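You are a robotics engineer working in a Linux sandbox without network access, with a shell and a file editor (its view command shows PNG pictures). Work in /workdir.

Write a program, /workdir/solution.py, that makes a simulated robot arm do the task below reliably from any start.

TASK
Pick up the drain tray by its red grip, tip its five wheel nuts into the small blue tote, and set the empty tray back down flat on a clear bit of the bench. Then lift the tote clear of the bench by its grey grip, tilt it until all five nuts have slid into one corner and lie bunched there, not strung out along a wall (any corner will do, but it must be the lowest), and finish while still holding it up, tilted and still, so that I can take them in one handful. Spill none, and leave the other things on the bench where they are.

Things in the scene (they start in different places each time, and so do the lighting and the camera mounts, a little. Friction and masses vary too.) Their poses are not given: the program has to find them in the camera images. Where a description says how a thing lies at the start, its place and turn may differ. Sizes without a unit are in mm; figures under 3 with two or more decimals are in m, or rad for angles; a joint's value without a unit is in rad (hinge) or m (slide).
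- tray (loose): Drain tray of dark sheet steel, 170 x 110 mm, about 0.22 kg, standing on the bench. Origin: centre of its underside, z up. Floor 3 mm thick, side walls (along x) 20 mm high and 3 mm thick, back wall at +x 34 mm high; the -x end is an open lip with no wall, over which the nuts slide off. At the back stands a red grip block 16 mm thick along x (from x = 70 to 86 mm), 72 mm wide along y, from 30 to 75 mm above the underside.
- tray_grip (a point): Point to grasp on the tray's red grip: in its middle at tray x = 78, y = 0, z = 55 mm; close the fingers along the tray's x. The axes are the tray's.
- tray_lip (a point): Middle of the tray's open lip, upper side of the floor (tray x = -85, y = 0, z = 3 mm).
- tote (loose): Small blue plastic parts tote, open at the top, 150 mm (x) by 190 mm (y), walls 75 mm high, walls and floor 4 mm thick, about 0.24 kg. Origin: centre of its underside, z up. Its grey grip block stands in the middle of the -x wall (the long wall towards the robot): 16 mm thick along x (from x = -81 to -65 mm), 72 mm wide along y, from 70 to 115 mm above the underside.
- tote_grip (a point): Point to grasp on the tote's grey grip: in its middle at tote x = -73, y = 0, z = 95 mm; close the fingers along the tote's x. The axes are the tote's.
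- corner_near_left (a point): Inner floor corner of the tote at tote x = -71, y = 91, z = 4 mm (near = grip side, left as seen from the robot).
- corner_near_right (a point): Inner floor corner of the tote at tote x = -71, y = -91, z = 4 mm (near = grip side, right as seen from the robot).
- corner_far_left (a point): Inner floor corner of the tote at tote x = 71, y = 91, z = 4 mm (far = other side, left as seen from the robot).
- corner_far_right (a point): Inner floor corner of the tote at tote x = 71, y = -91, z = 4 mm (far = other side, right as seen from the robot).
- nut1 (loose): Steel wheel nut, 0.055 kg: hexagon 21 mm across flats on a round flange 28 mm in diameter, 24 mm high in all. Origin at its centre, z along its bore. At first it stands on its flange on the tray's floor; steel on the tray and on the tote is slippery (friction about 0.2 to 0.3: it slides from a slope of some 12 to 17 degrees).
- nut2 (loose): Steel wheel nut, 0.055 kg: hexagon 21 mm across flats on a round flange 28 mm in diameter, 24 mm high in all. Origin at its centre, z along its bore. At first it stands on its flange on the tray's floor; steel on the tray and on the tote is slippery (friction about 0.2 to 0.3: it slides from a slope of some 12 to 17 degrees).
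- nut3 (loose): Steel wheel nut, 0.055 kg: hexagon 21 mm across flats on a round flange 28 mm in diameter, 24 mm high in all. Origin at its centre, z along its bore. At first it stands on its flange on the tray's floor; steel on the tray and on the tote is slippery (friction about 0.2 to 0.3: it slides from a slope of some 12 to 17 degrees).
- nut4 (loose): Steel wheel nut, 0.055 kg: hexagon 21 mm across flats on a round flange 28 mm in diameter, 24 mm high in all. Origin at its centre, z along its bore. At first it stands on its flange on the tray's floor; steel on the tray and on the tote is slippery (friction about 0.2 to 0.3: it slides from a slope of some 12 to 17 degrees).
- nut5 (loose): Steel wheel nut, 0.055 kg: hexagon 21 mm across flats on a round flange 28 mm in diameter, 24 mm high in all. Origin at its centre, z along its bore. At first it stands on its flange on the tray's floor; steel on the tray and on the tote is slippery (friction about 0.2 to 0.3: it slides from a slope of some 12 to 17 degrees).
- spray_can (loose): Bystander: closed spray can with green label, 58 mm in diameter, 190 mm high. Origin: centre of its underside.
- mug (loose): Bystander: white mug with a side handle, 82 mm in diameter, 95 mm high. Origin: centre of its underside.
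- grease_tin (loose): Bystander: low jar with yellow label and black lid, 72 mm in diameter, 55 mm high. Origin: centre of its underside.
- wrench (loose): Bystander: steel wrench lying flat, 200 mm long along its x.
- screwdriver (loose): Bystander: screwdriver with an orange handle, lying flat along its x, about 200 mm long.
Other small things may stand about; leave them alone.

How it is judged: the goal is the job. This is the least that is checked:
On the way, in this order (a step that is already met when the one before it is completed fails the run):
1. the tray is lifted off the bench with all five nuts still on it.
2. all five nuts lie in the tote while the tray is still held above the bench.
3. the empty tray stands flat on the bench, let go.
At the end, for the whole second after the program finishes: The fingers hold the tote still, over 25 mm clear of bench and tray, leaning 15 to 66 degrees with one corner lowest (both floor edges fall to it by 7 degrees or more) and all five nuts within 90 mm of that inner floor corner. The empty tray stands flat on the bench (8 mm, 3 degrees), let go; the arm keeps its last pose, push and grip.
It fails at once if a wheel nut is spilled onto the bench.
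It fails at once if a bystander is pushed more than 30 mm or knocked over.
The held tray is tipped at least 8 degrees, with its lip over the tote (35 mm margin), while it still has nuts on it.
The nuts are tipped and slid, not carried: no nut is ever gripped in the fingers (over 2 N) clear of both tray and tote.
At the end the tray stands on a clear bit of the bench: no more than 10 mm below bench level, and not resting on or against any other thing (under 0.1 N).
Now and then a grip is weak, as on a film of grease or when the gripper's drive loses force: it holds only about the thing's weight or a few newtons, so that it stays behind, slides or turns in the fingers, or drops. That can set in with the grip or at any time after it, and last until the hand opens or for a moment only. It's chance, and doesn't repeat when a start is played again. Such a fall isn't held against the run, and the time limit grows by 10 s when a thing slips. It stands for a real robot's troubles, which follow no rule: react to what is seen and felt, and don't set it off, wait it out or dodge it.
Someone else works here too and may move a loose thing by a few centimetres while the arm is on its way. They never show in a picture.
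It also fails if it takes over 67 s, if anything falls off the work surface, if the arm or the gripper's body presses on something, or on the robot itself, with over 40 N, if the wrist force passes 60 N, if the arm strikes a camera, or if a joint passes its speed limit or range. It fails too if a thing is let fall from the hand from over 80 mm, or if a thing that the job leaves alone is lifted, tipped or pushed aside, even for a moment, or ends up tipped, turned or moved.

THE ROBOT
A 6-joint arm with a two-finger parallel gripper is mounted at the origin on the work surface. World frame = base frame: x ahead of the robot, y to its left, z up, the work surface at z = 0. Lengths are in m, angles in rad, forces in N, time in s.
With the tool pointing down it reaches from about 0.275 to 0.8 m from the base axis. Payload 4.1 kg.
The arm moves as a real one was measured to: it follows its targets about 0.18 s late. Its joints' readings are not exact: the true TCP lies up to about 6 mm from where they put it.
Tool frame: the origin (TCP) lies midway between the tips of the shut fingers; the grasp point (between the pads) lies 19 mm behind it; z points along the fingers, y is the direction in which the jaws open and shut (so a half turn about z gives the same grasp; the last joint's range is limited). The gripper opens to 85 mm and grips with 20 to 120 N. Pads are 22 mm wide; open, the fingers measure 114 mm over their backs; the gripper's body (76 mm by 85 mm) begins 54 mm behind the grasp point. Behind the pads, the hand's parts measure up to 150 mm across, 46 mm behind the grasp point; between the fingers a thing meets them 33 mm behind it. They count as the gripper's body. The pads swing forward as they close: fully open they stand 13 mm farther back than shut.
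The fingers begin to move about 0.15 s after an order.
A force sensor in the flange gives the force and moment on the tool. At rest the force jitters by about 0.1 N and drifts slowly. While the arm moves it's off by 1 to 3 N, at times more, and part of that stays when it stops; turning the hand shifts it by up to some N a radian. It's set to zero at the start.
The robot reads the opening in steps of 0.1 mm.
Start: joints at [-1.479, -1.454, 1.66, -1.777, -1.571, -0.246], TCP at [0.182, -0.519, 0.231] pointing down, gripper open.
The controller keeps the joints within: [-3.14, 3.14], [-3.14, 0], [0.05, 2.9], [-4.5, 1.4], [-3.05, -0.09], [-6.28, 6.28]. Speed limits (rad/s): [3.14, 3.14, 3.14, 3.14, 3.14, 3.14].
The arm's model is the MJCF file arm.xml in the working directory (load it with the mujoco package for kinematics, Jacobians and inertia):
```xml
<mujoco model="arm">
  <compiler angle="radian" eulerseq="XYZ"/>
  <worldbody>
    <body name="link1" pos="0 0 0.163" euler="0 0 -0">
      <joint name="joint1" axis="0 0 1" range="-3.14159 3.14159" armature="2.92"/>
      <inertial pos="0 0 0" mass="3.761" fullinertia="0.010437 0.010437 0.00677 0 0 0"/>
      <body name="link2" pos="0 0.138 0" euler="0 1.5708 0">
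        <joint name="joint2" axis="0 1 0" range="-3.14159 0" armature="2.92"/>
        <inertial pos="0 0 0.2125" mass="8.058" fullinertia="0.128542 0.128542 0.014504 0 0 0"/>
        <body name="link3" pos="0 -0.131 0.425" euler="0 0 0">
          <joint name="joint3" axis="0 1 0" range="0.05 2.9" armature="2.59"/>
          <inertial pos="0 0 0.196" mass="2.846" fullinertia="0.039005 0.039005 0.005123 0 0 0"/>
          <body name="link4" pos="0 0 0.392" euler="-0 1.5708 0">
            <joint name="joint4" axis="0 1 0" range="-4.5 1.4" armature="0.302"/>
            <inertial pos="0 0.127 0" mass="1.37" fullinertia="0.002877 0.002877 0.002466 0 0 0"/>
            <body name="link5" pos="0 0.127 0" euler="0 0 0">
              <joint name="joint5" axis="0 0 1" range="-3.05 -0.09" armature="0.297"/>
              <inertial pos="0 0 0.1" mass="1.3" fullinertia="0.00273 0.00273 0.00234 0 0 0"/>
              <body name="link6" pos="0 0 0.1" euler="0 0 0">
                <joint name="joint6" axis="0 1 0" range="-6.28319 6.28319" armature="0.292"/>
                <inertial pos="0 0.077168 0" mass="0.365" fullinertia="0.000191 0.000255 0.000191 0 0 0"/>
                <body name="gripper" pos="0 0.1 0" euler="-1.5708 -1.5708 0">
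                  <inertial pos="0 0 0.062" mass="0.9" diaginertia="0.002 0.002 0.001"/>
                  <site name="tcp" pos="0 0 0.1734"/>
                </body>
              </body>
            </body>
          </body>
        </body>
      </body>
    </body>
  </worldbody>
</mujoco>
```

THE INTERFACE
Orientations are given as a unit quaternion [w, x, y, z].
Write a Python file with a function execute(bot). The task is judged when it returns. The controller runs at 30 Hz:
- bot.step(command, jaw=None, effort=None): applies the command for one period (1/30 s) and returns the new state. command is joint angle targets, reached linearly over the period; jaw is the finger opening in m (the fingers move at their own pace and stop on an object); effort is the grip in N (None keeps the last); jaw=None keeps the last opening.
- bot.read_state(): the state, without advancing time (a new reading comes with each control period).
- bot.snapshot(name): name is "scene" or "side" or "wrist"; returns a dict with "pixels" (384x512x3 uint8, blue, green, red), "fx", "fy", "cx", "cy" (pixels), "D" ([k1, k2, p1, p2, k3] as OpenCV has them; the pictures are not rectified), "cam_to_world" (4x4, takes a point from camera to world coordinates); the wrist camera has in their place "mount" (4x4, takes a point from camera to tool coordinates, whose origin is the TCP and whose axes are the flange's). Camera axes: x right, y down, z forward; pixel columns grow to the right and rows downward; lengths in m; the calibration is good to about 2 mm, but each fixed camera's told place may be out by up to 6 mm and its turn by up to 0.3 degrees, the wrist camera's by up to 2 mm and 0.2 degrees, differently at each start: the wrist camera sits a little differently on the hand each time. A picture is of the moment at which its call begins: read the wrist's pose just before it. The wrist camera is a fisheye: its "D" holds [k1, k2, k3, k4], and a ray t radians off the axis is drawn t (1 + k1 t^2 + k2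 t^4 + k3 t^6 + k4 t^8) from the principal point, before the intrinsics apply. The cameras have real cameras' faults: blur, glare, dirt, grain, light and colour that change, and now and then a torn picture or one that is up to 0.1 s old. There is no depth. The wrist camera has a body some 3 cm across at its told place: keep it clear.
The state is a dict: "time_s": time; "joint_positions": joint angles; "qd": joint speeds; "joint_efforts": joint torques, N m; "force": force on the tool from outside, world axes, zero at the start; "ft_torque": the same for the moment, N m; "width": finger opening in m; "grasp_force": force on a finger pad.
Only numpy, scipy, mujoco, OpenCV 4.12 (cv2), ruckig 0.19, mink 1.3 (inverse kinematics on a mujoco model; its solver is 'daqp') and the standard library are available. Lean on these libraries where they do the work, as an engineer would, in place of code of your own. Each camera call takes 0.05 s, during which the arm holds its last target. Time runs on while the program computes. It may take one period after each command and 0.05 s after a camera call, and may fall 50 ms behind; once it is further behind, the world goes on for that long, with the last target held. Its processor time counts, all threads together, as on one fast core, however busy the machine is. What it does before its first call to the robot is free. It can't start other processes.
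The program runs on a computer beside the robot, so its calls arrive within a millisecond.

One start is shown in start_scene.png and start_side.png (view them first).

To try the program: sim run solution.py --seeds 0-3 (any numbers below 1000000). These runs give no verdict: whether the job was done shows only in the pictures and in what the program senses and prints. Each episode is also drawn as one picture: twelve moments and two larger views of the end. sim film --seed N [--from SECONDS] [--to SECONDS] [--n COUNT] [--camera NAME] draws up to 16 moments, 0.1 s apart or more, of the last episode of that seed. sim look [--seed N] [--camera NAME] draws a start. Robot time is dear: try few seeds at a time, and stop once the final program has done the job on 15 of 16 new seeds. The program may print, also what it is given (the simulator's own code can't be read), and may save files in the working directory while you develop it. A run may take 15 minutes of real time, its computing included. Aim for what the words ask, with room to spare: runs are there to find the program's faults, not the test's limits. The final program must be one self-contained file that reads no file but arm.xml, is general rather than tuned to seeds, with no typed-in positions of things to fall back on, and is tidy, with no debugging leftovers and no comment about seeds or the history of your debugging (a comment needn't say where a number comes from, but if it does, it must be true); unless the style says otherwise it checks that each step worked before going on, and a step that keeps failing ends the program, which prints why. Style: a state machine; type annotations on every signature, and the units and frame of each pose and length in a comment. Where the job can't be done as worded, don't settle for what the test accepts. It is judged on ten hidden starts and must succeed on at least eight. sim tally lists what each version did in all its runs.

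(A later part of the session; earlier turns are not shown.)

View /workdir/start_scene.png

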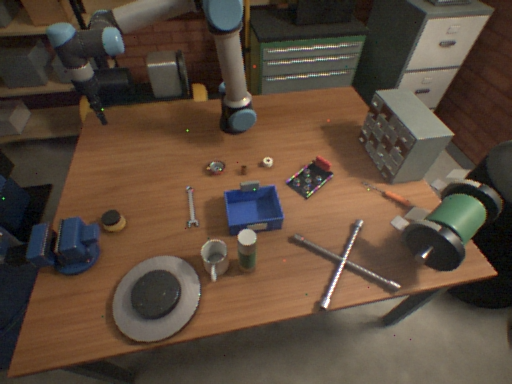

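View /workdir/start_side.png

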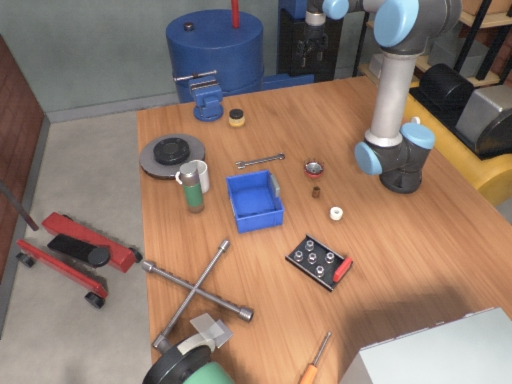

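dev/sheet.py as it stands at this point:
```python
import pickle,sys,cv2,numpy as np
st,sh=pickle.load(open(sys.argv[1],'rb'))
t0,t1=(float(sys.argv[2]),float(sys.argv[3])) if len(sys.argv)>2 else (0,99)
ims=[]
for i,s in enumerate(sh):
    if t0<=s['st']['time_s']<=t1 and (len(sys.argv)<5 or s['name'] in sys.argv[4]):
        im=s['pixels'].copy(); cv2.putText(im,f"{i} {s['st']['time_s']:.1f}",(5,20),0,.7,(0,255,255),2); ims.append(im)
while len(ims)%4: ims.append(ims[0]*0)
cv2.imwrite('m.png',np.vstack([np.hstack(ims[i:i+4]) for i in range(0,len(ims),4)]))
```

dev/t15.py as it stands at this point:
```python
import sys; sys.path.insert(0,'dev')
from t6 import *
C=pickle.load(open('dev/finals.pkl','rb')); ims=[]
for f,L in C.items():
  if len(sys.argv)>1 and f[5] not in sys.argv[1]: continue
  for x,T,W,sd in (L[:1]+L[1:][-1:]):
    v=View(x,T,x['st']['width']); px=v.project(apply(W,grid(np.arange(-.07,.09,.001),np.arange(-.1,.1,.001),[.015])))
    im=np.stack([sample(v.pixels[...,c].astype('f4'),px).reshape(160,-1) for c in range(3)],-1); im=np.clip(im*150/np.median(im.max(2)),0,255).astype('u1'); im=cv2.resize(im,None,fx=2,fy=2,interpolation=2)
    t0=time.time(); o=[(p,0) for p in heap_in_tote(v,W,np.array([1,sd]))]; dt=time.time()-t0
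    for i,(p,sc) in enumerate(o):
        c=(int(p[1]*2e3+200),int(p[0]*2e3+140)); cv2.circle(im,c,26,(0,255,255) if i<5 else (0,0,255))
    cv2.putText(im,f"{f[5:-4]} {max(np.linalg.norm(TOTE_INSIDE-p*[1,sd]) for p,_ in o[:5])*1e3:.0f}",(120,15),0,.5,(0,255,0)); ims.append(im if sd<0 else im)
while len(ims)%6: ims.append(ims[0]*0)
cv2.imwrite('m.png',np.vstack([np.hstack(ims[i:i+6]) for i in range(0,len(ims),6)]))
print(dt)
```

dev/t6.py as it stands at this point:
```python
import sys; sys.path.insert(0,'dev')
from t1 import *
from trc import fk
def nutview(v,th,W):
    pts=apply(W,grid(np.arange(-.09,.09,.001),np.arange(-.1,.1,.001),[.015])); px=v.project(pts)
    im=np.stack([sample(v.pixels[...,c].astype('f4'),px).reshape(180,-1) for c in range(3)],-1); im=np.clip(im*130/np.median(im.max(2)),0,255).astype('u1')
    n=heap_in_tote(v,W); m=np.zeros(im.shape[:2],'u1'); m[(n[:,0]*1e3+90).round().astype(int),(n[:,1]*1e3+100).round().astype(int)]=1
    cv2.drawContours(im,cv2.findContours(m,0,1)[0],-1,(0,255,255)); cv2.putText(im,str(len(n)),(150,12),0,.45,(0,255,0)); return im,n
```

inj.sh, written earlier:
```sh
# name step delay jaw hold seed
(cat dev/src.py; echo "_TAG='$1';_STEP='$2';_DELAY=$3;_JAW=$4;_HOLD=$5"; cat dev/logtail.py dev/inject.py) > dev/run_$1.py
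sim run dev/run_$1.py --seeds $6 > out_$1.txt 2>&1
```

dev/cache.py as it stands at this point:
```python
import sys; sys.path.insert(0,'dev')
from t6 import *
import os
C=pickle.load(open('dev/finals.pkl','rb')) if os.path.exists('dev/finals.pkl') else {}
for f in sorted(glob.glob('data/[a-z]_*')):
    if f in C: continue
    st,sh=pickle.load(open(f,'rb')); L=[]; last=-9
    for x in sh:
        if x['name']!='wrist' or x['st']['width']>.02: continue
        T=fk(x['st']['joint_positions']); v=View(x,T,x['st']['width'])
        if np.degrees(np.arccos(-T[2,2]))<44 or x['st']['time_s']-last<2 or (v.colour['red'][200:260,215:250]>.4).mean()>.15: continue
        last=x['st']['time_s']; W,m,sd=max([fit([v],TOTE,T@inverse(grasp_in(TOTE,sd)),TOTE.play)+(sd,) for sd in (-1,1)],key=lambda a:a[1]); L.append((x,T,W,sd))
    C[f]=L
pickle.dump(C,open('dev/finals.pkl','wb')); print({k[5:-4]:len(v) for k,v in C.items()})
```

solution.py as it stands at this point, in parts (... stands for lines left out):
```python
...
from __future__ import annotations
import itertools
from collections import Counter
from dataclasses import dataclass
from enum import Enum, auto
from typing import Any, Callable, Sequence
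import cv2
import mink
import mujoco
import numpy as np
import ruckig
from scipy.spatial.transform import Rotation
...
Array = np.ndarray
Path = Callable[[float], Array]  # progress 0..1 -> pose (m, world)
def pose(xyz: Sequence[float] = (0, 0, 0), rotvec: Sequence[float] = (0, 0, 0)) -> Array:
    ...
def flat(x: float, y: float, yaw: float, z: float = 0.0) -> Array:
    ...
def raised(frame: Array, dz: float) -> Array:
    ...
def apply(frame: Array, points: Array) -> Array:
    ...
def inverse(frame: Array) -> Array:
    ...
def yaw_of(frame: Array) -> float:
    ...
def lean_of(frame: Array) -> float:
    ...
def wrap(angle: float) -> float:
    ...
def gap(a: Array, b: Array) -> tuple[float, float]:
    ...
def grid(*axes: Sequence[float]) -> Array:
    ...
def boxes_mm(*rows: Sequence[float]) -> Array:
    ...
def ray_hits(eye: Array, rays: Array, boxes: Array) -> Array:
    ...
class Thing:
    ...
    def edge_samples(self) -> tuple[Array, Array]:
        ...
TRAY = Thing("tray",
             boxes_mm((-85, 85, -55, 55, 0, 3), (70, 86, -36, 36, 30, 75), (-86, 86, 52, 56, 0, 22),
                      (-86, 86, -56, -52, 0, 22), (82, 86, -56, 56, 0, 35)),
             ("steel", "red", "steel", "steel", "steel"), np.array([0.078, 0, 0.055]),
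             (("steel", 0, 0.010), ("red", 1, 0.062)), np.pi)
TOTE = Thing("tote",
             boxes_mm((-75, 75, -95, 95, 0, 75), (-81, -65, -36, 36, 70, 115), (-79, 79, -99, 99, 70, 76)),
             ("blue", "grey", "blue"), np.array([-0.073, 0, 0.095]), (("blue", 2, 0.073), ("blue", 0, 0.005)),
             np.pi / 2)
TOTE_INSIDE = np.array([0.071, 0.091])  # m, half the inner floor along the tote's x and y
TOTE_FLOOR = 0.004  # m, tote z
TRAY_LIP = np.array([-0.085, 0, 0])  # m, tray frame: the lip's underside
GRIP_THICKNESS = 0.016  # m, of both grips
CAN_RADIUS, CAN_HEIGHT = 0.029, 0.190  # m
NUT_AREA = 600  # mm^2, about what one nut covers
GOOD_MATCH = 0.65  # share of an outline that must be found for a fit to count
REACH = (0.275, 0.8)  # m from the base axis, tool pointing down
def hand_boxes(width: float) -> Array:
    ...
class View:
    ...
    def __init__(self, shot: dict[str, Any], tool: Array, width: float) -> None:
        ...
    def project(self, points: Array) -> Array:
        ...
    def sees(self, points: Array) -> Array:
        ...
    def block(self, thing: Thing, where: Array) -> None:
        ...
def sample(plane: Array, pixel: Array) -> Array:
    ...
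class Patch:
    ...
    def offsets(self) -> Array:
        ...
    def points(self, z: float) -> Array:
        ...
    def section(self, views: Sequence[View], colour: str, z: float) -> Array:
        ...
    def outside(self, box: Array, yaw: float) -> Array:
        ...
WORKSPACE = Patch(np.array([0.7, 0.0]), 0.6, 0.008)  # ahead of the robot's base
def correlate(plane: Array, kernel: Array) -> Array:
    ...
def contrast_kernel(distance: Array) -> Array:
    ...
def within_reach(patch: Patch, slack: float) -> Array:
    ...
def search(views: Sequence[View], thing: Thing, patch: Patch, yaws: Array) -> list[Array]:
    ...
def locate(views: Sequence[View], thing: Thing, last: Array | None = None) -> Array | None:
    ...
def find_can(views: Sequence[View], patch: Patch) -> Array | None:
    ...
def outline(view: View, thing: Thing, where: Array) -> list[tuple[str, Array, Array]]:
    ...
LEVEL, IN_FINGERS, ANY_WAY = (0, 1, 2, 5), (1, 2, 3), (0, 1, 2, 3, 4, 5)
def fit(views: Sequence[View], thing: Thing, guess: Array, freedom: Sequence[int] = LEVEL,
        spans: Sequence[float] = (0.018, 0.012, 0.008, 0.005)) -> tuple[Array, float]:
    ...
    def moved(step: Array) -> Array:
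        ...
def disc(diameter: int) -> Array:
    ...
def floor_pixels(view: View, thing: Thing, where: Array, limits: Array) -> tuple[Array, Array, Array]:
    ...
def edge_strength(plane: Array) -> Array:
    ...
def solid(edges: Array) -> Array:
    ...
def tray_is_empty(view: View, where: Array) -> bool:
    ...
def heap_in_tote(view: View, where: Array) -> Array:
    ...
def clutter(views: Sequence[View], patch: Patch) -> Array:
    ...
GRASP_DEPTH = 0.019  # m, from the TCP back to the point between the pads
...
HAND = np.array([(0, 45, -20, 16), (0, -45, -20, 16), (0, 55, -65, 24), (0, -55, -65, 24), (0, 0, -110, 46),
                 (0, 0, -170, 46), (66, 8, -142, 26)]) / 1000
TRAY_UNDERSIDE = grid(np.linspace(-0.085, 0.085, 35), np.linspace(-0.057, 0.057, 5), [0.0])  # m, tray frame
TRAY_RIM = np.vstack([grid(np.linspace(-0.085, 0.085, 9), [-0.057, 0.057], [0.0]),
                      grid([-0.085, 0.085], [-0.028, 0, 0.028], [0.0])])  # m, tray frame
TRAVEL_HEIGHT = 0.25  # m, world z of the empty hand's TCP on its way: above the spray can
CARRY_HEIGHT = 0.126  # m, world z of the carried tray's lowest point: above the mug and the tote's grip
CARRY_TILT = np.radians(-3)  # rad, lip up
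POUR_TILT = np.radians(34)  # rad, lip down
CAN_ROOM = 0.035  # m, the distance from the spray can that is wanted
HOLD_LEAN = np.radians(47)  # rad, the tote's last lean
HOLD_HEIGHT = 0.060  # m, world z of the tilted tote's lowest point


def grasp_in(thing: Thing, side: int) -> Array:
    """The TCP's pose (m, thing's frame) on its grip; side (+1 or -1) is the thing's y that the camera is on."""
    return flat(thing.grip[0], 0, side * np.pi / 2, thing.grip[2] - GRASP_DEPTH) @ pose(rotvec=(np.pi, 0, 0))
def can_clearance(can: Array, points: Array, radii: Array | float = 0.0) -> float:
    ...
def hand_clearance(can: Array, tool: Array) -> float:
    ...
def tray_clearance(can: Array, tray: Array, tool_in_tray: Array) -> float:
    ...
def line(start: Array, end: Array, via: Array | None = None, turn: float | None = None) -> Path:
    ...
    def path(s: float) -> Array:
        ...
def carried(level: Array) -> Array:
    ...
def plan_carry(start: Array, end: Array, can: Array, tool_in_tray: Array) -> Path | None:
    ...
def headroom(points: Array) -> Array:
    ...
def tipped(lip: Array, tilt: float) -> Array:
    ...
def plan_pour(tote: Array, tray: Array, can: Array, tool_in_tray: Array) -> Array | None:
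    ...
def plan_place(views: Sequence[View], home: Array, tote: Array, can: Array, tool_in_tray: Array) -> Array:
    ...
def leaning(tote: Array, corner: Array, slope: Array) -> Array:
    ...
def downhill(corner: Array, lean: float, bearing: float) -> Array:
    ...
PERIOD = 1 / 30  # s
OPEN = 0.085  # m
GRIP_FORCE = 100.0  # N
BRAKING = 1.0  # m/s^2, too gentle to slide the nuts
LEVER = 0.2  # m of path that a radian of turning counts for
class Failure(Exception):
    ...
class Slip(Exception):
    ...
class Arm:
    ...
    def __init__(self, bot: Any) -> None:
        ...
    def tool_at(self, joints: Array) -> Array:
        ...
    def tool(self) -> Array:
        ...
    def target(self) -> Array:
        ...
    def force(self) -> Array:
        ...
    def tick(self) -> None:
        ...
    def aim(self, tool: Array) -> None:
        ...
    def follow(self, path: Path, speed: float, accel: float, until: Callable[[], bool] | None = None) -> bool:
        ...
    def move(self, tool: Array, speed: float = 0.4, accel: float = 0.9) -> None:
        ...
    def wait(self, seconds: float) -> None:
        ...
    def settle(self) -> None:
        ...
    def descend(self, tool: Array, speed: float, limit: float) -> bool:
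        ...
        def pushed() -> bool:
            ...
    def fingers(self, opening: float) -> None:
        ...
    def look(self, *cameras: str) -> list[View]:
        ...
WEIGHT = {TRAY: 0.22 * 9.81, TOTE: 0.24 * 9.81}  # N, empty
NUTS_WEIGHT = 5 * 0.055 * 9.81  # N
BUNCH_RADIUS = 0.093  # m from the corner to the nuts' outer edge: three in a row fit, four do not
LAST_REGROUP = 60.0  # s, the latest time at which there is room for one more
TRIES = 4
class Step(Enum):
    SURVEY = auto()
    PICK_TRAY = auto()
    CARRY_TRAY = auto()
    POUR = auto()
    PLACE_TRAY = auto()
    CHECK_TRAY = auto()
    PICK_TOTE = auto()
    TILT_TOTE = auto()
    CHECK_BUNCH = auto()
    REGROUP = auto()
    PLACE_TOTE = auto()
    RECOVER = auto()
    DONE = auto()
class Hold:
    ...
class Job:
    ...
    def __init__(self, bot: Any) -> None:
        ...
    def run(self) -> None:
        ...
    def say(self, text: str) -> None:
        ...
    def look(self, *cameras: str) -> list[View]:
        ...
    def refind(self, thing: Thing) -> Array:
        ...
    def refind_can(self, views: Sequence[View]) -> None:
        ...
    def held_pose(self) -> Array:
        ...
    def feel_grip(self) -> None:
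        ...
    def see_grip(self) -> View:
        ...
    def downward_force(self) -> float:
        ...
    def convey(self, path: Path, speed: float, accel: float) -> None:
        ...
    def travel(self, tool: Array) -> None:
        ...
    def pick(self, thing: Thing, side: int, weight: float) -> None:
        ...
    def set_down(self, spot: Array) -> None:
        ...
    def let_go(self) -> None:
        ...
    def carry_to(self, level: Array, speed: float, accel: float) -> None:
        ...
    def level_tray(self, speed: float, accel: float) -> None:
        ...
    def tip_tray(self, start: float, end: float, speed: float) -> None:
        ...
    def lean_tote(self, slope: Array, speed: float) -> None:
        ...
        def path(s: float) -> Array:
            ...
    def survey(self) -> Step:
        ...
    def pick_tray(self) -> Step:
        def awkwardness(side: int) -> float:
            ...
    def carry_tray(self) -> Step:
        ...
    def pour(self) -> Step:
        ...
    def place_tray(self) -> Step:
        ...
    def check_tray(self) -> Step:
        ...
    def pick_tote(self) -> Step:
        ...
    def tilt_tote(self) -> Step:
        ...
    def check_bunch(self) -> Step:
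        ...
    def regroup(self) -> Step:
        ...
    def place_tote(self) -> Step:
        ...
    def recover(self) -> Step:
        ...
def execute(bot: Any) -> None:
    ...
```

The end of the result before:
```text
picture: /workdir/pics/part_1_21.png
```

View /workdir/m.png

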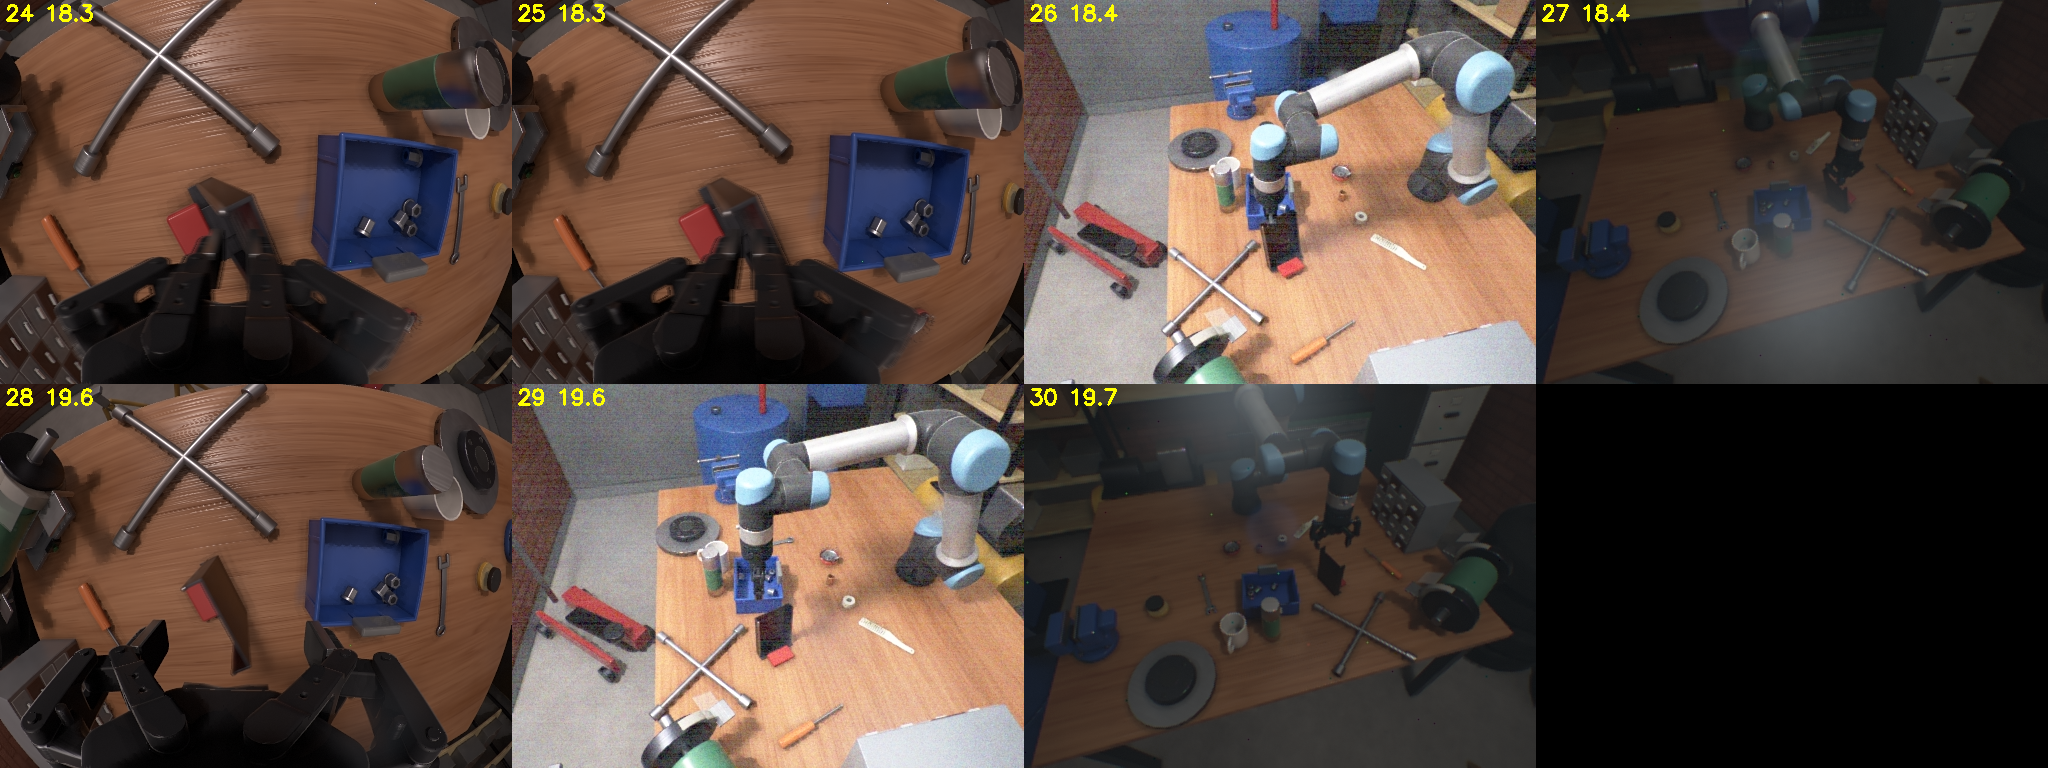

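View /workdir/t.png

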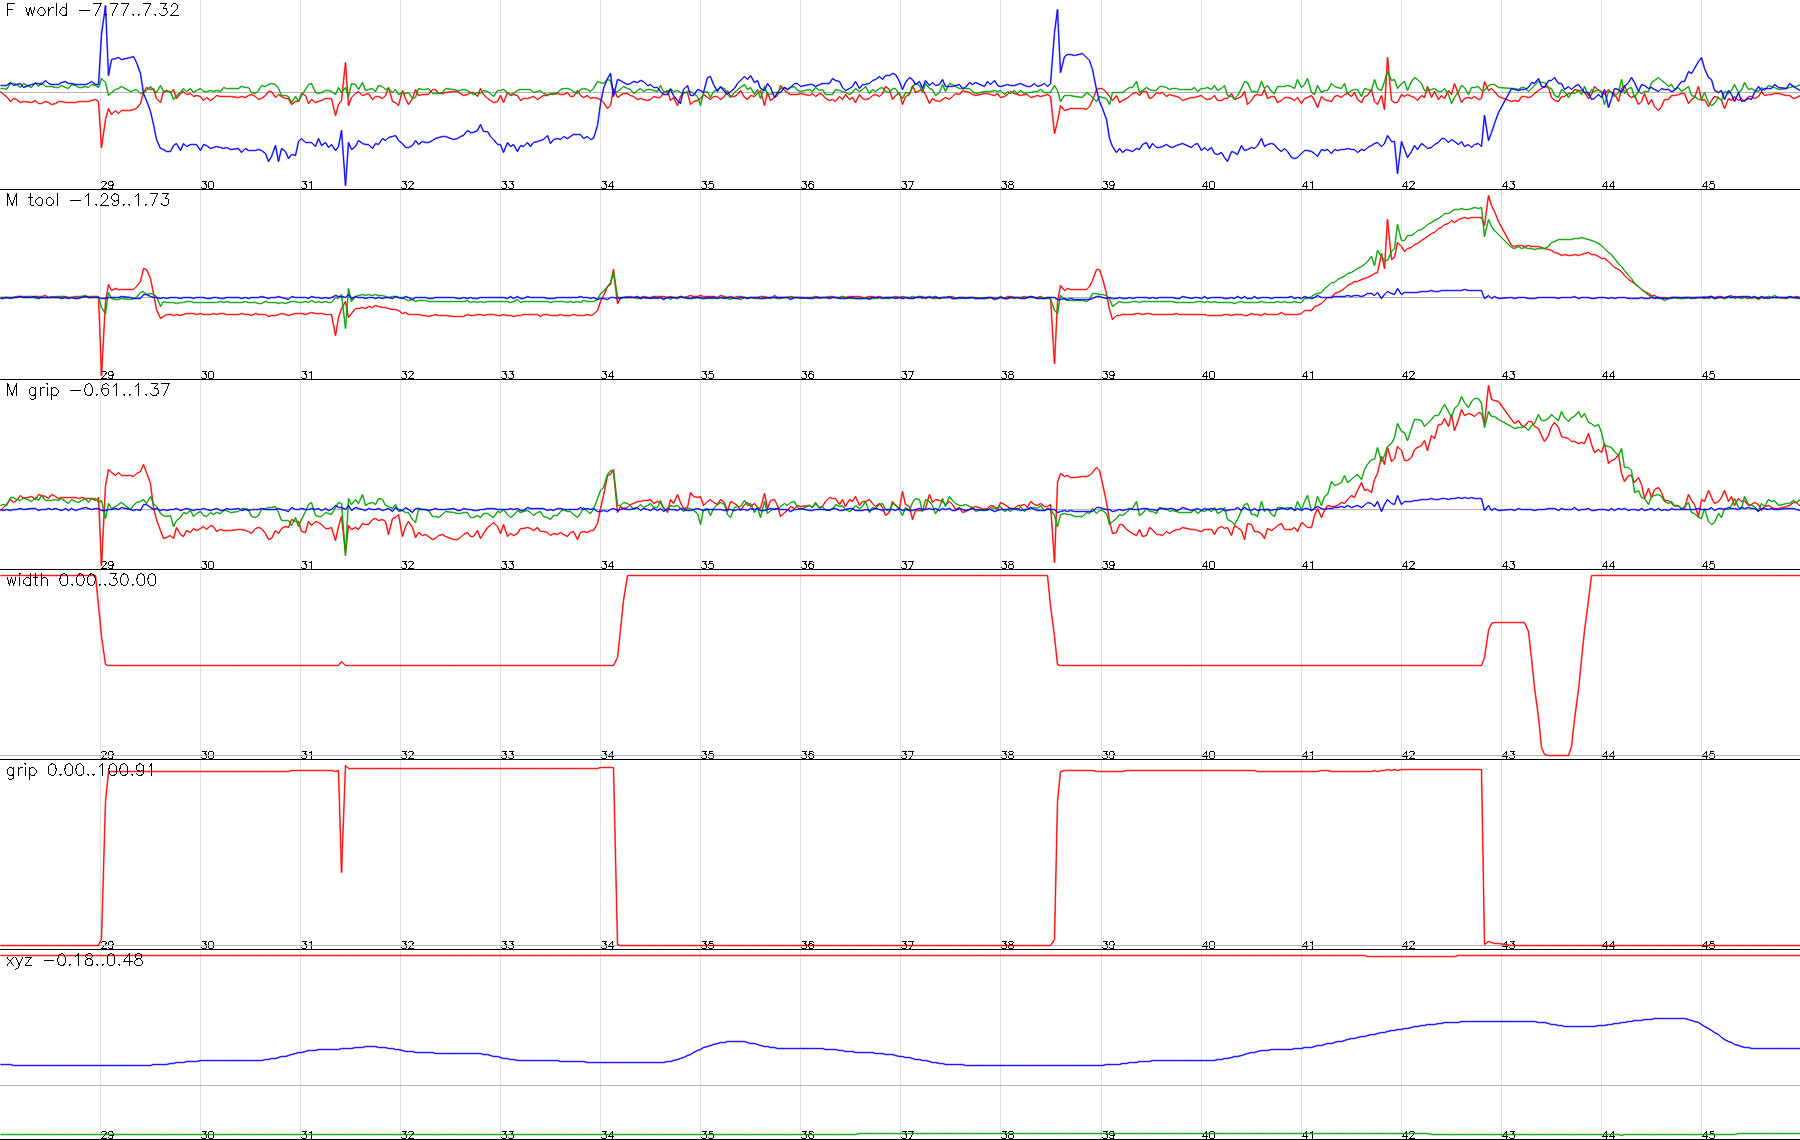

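```bash
cd /workdir; python - <<'E'
s=open('dev/src.py').read()
def rep(a,b):
    global s
    assert s.count(a)>=1,a
    s=s.replace(a,b)
rep('''        self.where[TRAY] = standing if is_flat else lying
''','''        if not is_flat and lean_of(lying) > STEEPEST_GRASP:
            raise Failure(f"the fallen tray leans {np.degrees(lean_of(lying)):.0f} deg: its grip is out of safe reach")
        self.where[TRAY] = standing if is_flat else lying
''')
rep("found = where if matched > 0.45 else None","found = where if matched > 0.45 and lean_of(where) < STEEPEST_GRASP else None")
rep("HOLD_LEAN =","STEEPEST_GRASP = np.radians(45)  # rad off the vertical; beyond it the wrist sweeps low over the bench\nHOLD_LEAN =")
open('dev/src.py','w').write(s)
E
sh dev/inj.sh i3 carry_tray 2.6 0.0172 0.12 22 & sh dev/inj.sh i4 place_tray 0.0 0.022 0.4 24 & sh dev/inj.sh i5 place_tray 3.6 0.022 0.4 7 & wait; grep -hv "see_grip\|load\|tote_moved" out_i[345].txt
```

```text
seed 22: ran (47.05 s, 0.35 s of it while the program computed)
  peaks (forces smoothed over 0.04 s; joint_speed as a share of its limit): {'wrist_N': 16.68, 'joint_speed': 0.76}
  printed:
    [ 9.3 s]    tote (494.4,-133.8,0.0|-2.4,0.0) lip (3.0,35.0,0.0|90.0,0.0) can [ 0.764 -0.035] 0.262 0.397
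    INJECT at 10.2
    [10.6 s] CARRY_TRAY: the grip gave: 2 N at 16.2 mm
    [10.6 s] PLACE_TRAY: the tray has left the fingers
    [11.8 s]    fallen (509.2,120.4,0.0|98.6,0.0) (508.3,122.1,9.8|98.5,2.7)
    [18.8 s]    tote (494.2,-151.8,0.0|-6.4,0.0) lip (3.0,35.0,0.0|90.0,0.0) can [ 0.764 -0.04 ] 0.152 0.261
    [20.8 s]    tote (495.4,-151.2,0.0|-7.3,0.0) lip (3.0,35.0,0.0|90.0,0.0) can [ 0.764 -0.04 ] 0.003 0.016
    [27.6 s]    home (519.5,247.5,0.0|110.3,0.0) spot (519.5,247.5,0.0|110.3,0.0)
    [31.4 s]    touch z 0.000
    [33.0 s]    tray (519.4,247.6,2.7|110.1,1.4) True
    [43.9 s]    creep 0.103 0.033
    [43.9 s] CHECK_BUNCH: only 3 nuts show in the corner
    [44.5 s]    creep 0.013 0.005
    [44.5 s] CHECK_BUNCH: only 3 nuts show in the corner
    [45.1 s]    creep 0.009 0.006
    [45.1 s] CHECK_BUNCH: only 3 nuts show in the corner
    [45.7 s]    creep 0.003 0.003
    [45.7 s] CHECK_BUNCH: only 3 nuts show in the corner
    [45.7 s] giving up: CHECK_BUNCH failed 4 times
    log data/i3_814.pkl
seed 22 drawn, picture: /workdir/pics/film_31_22.png
1 run
seed 24: ran (24.7 s, 1.53 s of it while the program computed)
  peaks (forces smoothed over 0.04 s; joint_speed as a share of its limit): {'wrist_N': 5.36, 'joint_speed': 0.5}; upsets: ['tote was moved 35 mm at 12.1 s']
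  printed:
    [ 9.4 s]    tote (487.4,-210.8,0.0|-21.0,0.0) lip (3.0,35.0,0.0|90.0,0.0) can [0.7   0.019] 0.416 0.484
    [12.7 s]    tote (458.0,-223.4,0.0|-22.2,0.0) lip (3.0,35.0,0.0|90.0,0.0) can [0.7   0.029] 0.030 0.021
    [13.9 s]    tote (456.2,-226.5,0.0|-21.9,0.0) lip (3.0,35.0,0.0|90.0,0.0) can [0.7   0.024] 0.004 0.005
    INJECT at 19.1
    [19.4 s] PLACE_TRAY: the grip gave: 2 N at 16.2 mm
    [20.1 s] PLACE_TRAY: the tray has left the fingers
    [21.3 s]    fallen None (502.4,-90.2,75.9|4.9,81.6)
    [21.3 s] FIND_FALLEN_TRAY: the fallen tray leans 82 deg: its grip is out of safe reach
    [21.9 s]    fallen None (502.5,-90.3,76.2|4.9,81.6)
    [21.9 s] FIND_FALLEN_TRAY: the fallen tray leans 82 deg: its grip is out of safe reach
    [22.4 s]    fallen None (504.6,-89.0,77.8|-0.1,84.0)
    [22.4 s] FIND_FALLEN_TRAY: the fallen tray leans 84 deg: its grip is out of safe reach
    [23.0 s]    fallen None (504.8,-89.1,77.9|0.4,83.9)
    [23.0 s] FIND_FALLEN_TRAY: the fallen tray leans 84 deg: its grip is out of safe reach
    [23.0 s] giving up: FIND_FALLEN_TRAY failed 4 times
    log data/i4_817.pkl
seed 24 drawn, picture: /workdir/pics/film_32_24.png
1 run
seed 7: ran (46.53 s, 0.37 s of it while the program computed)
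  peaks (forces smoothed over 0.04 s; joint_speed as a share of its limit): {'wrist_N': 19.11, 'joint_speed': 0.5}
  printed:
    [ 9.1 s]    tote (502.9,-177.6,0.0|-7.8,0.0) lip (3.0,35.0,0.0|90.0,0.0) can [0.692 0.131] 0.269 0.237
    [11.8 s]    tote (503.4,-178.6,0.0|-8.1,0.0) lip (3.0,35.0,0.0|90.0,0.0) can [0.692 0.131] 0.002 0.006
    [18.7 s]    home (504.7,209.8,0.0|68.6,0.0) spot (504.7,209.8,0.0|68.6,0.0)
    INJECT at 20.6
    [21.0 s] PLACE_TRAY: the grip gave: 2 N at 16.2 mm
    [21.5 s] PLACE_TRAY: the tray has left the fingers
    [22.8 s]    fallen (501.0,192.4,0.0|64.1,0.0) (501.1,192.0,1.4|64.0,1.2)
    [29.6 s]    home (504.7,209.8,0.0|68.6,0.0) spot (444.7,229.8,0.0|68.6,0.0)
    [32.6 s]    touch z -0.000
    [34.2 s]    tray (444.8,230.4,2.4|68.7,0.6) True
    [45.2 s]    creep 0.155 0.070
    [45.2 s] done: the farthest nut is 66 mm from the low corner
    log data/i5_811.pkl
seed 7 drawn, picture: /workdir/pics/film_30_7.png
1 run
```

View /workdir/pics/film_31_22.png

```bash
cd /workdir; python dev/sheet.py data/i4_817.pkl 21 21.5; cp m.png m2.png; python dev/sheet.py data/i5_811.pkl 29.3 29.7; python -c "
import cv2,numpy as np
cv2.imwrite('m2.png',np.vstack([cv2.imread('m2.png'),cv2.imread('m.png')]))"; sed -i "s/\[a-z\]_\*/[a-z]*_*.pkl/; s/    if f in C: continue/    if f in C or f[5]=='s': continue/" dev/cache.py; python dev/cache.py >/dev/null; python dev/t15.py i
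```

View /workdir/m2.png

View /workdir/m.png

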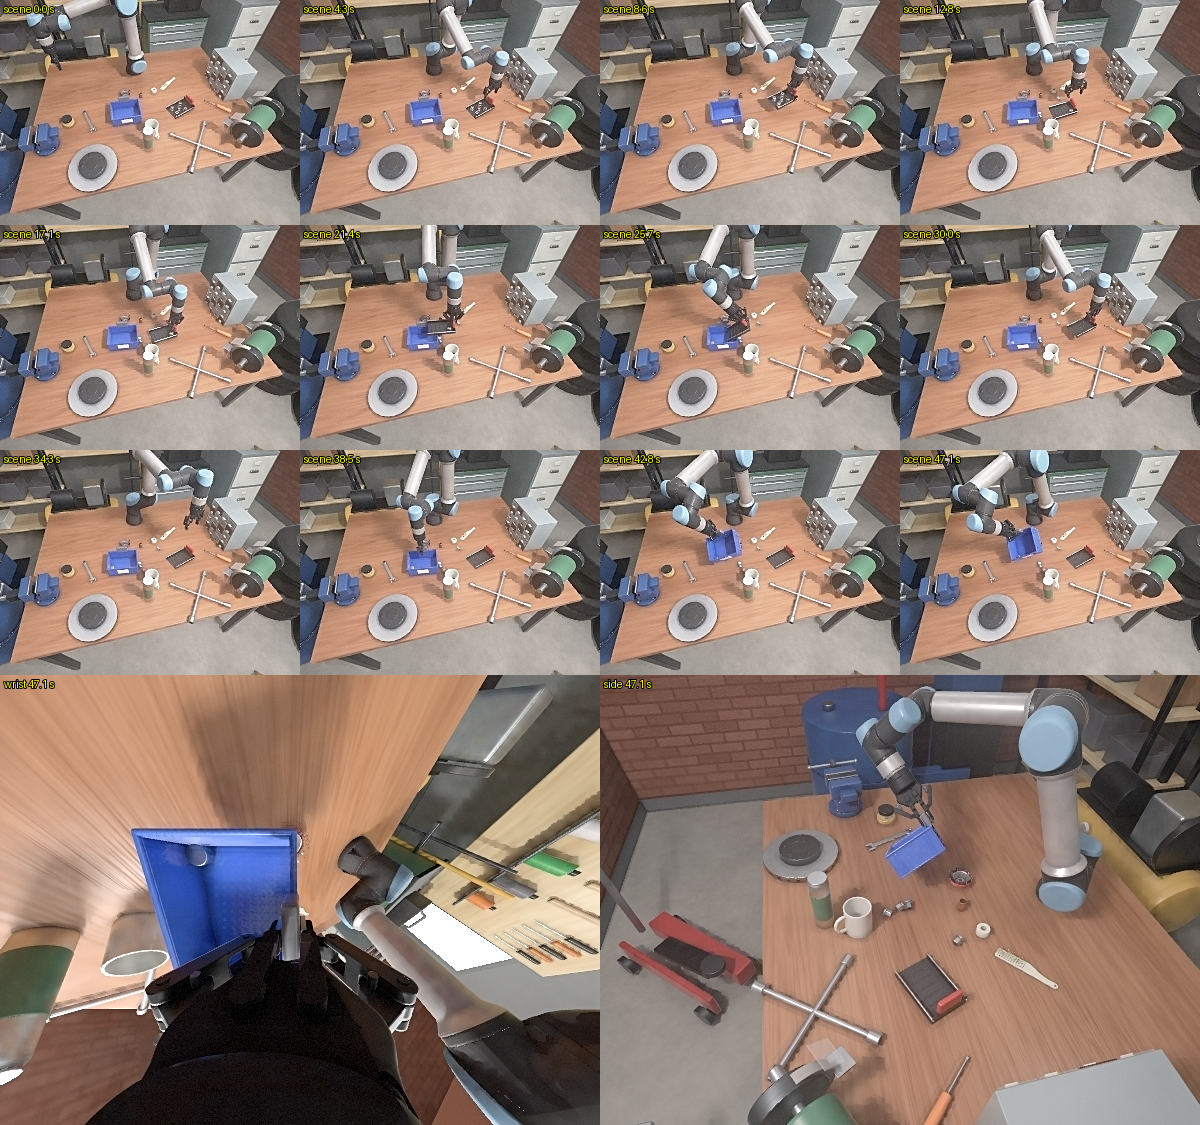

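```text
0.16242313385009766
```

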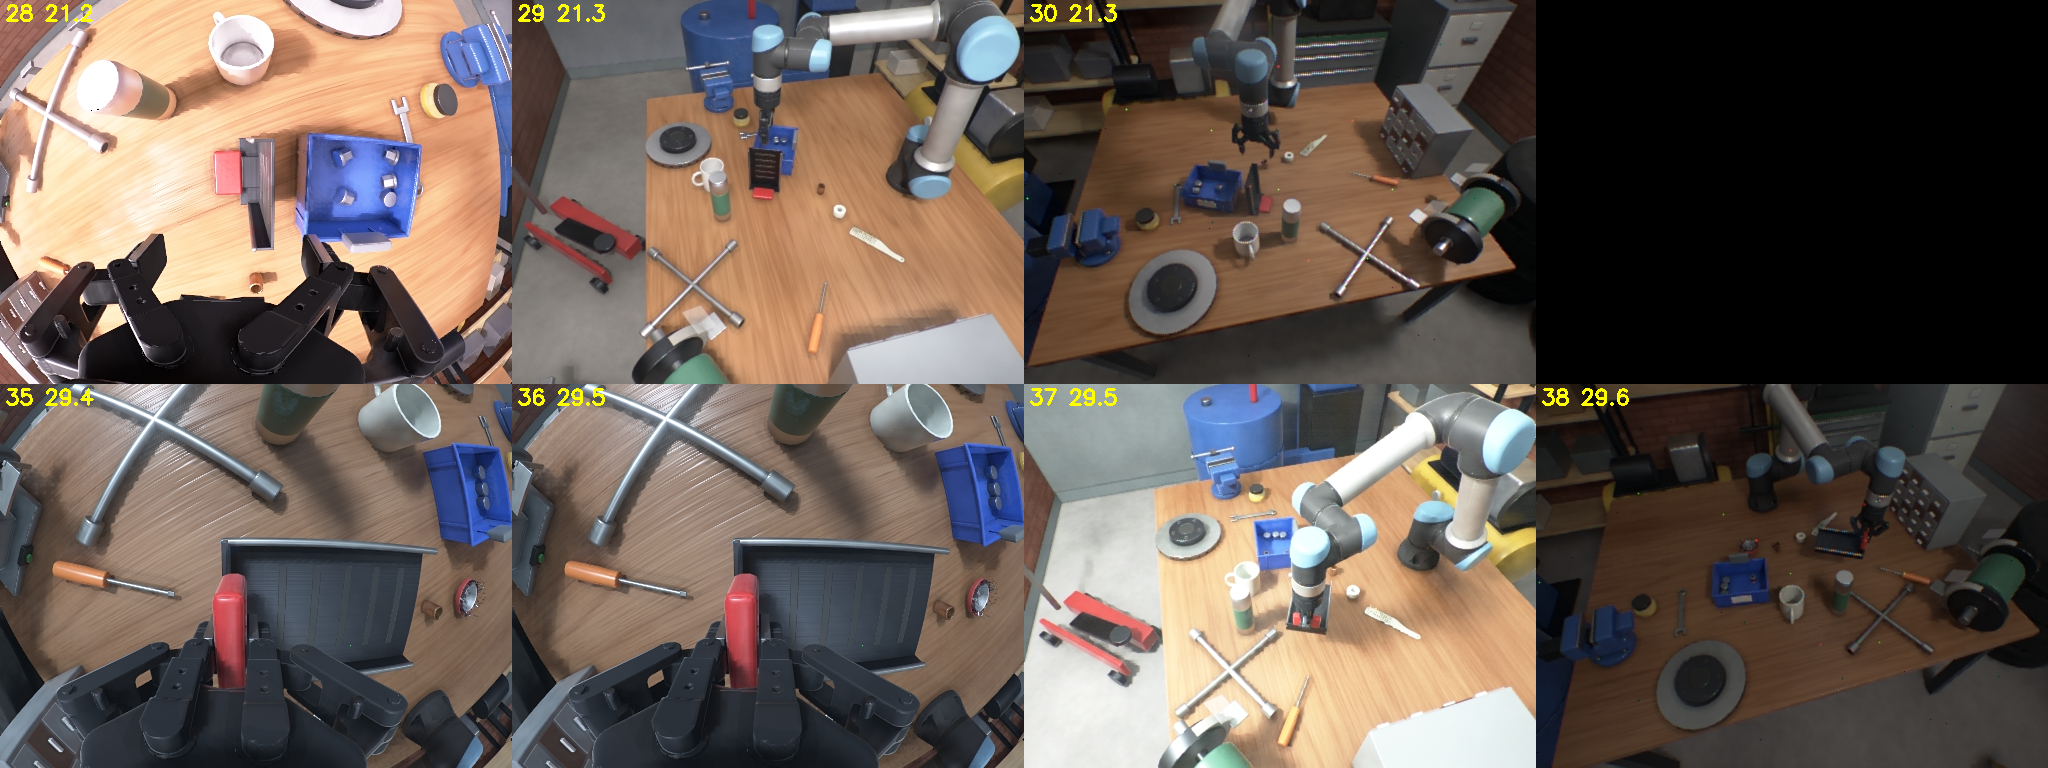

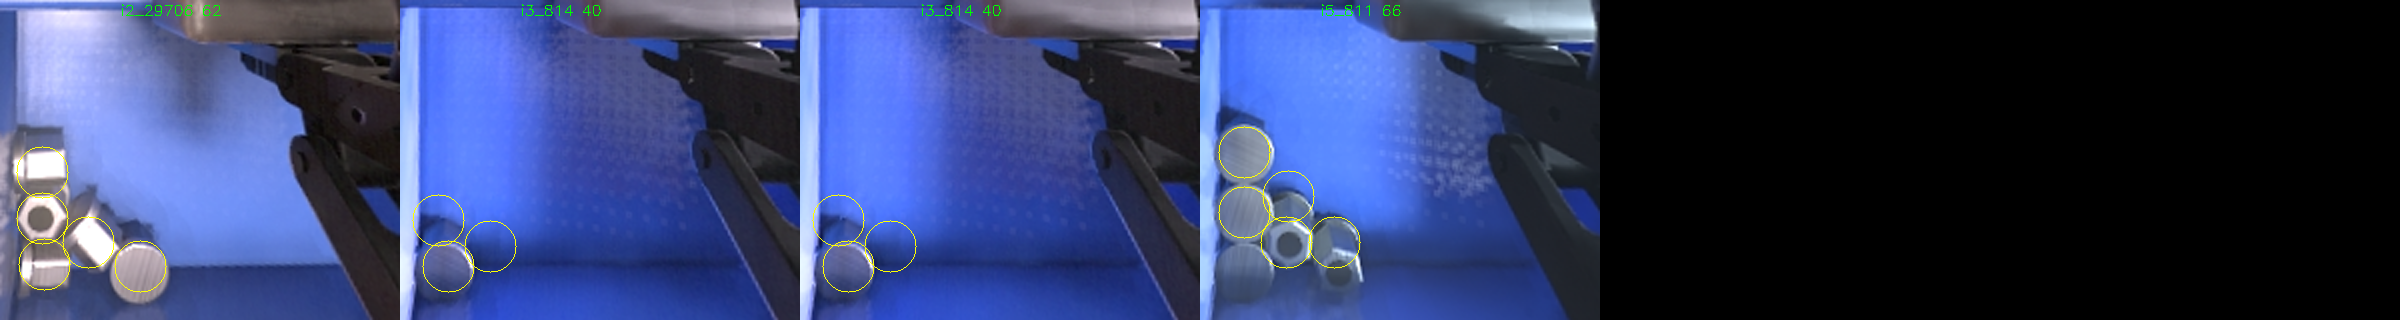

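```bash
cd /workdir; cat > dev/t16.py <<'E'
import sys; sys.path.insert(0,'dev')
from t6 import *
rows=[]
for f,t,home,sd in (('i5_811',29.45,flat(.5047,.2098,np.radians(68.6)),-1),('d_7810',25.3,flat(.4906,.3001,np.radians(103.3)),-1),('c_22187',22.3,flat(.5096,.1588,np.radians(60.6)),-1),('d_4204',17.0,flat(.5042,.1205,np.radians(81.2)),-1)):
    st,sh=pickle.load(open(f'data/{f}.pkl','rb')); i=min([k for k,x in enumerate(sh) if x['name']=='side'],key=lambda k:abs(sh[k]['st']['time_s']-t))
    T=fk(sh[i]['st']['joint_positions']); vs=[View(x,T,.015) for x in sh[i-1:i+2]]; G=grasp_in(TRAY,sd); [v.block(TRAY,T@inverse(G)) for v in vs]; P=Patch(home[:2,3],.24,.004)
    tote=locate([View(x,np.eye(4),.08) for x in sh[:2]],TOTE); sp=plan_place(vs,home,tote,np.array([2,2.]),G); print(s(sp))
    r=[]
    for x in (vs[:1],vs[1:2],vs[2:],vs):
        im=cv2.cvtColor(cv2.resize((np.nan_to_num(clutter(x,P),nan=.4)*255).astype('u1'),(363,363),interpolation=0),cv2.COLOR_GRAY2BGR)
        for W,c in((home,(0,255,0)),(sp,(0,0,255))):
            for p in apply(W,TRAY_RIM): cv2.circle(im,tuple((((p[:2]-P.centre)/.004+60.5)*3)[::-1].astype(int)),2,c,-1)
        r.append(im)
    px=vs[0].project(P.points(.008)); r.append(cv2.resize(np.stack([sample(vs[0].pixels[...,c].astype('f4'),px).reshape(121,-1) for c in range(3)],-1).astype('u1'),(363,363)))
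    rows.append(np.hstack(r))
cv2.imwrite('m.png',np.vstack(rows))
E
python dev/t16.py
```

View /workdir/m.png

```text
(444.7,229.8,0.0|68.6,0.0)
(514.6,320.1,0.0|103.3,0.0)
(509.6,158.8,0.0|60.6,0.0)
(504.2,120.5,0.0|81.2,0.0)
```

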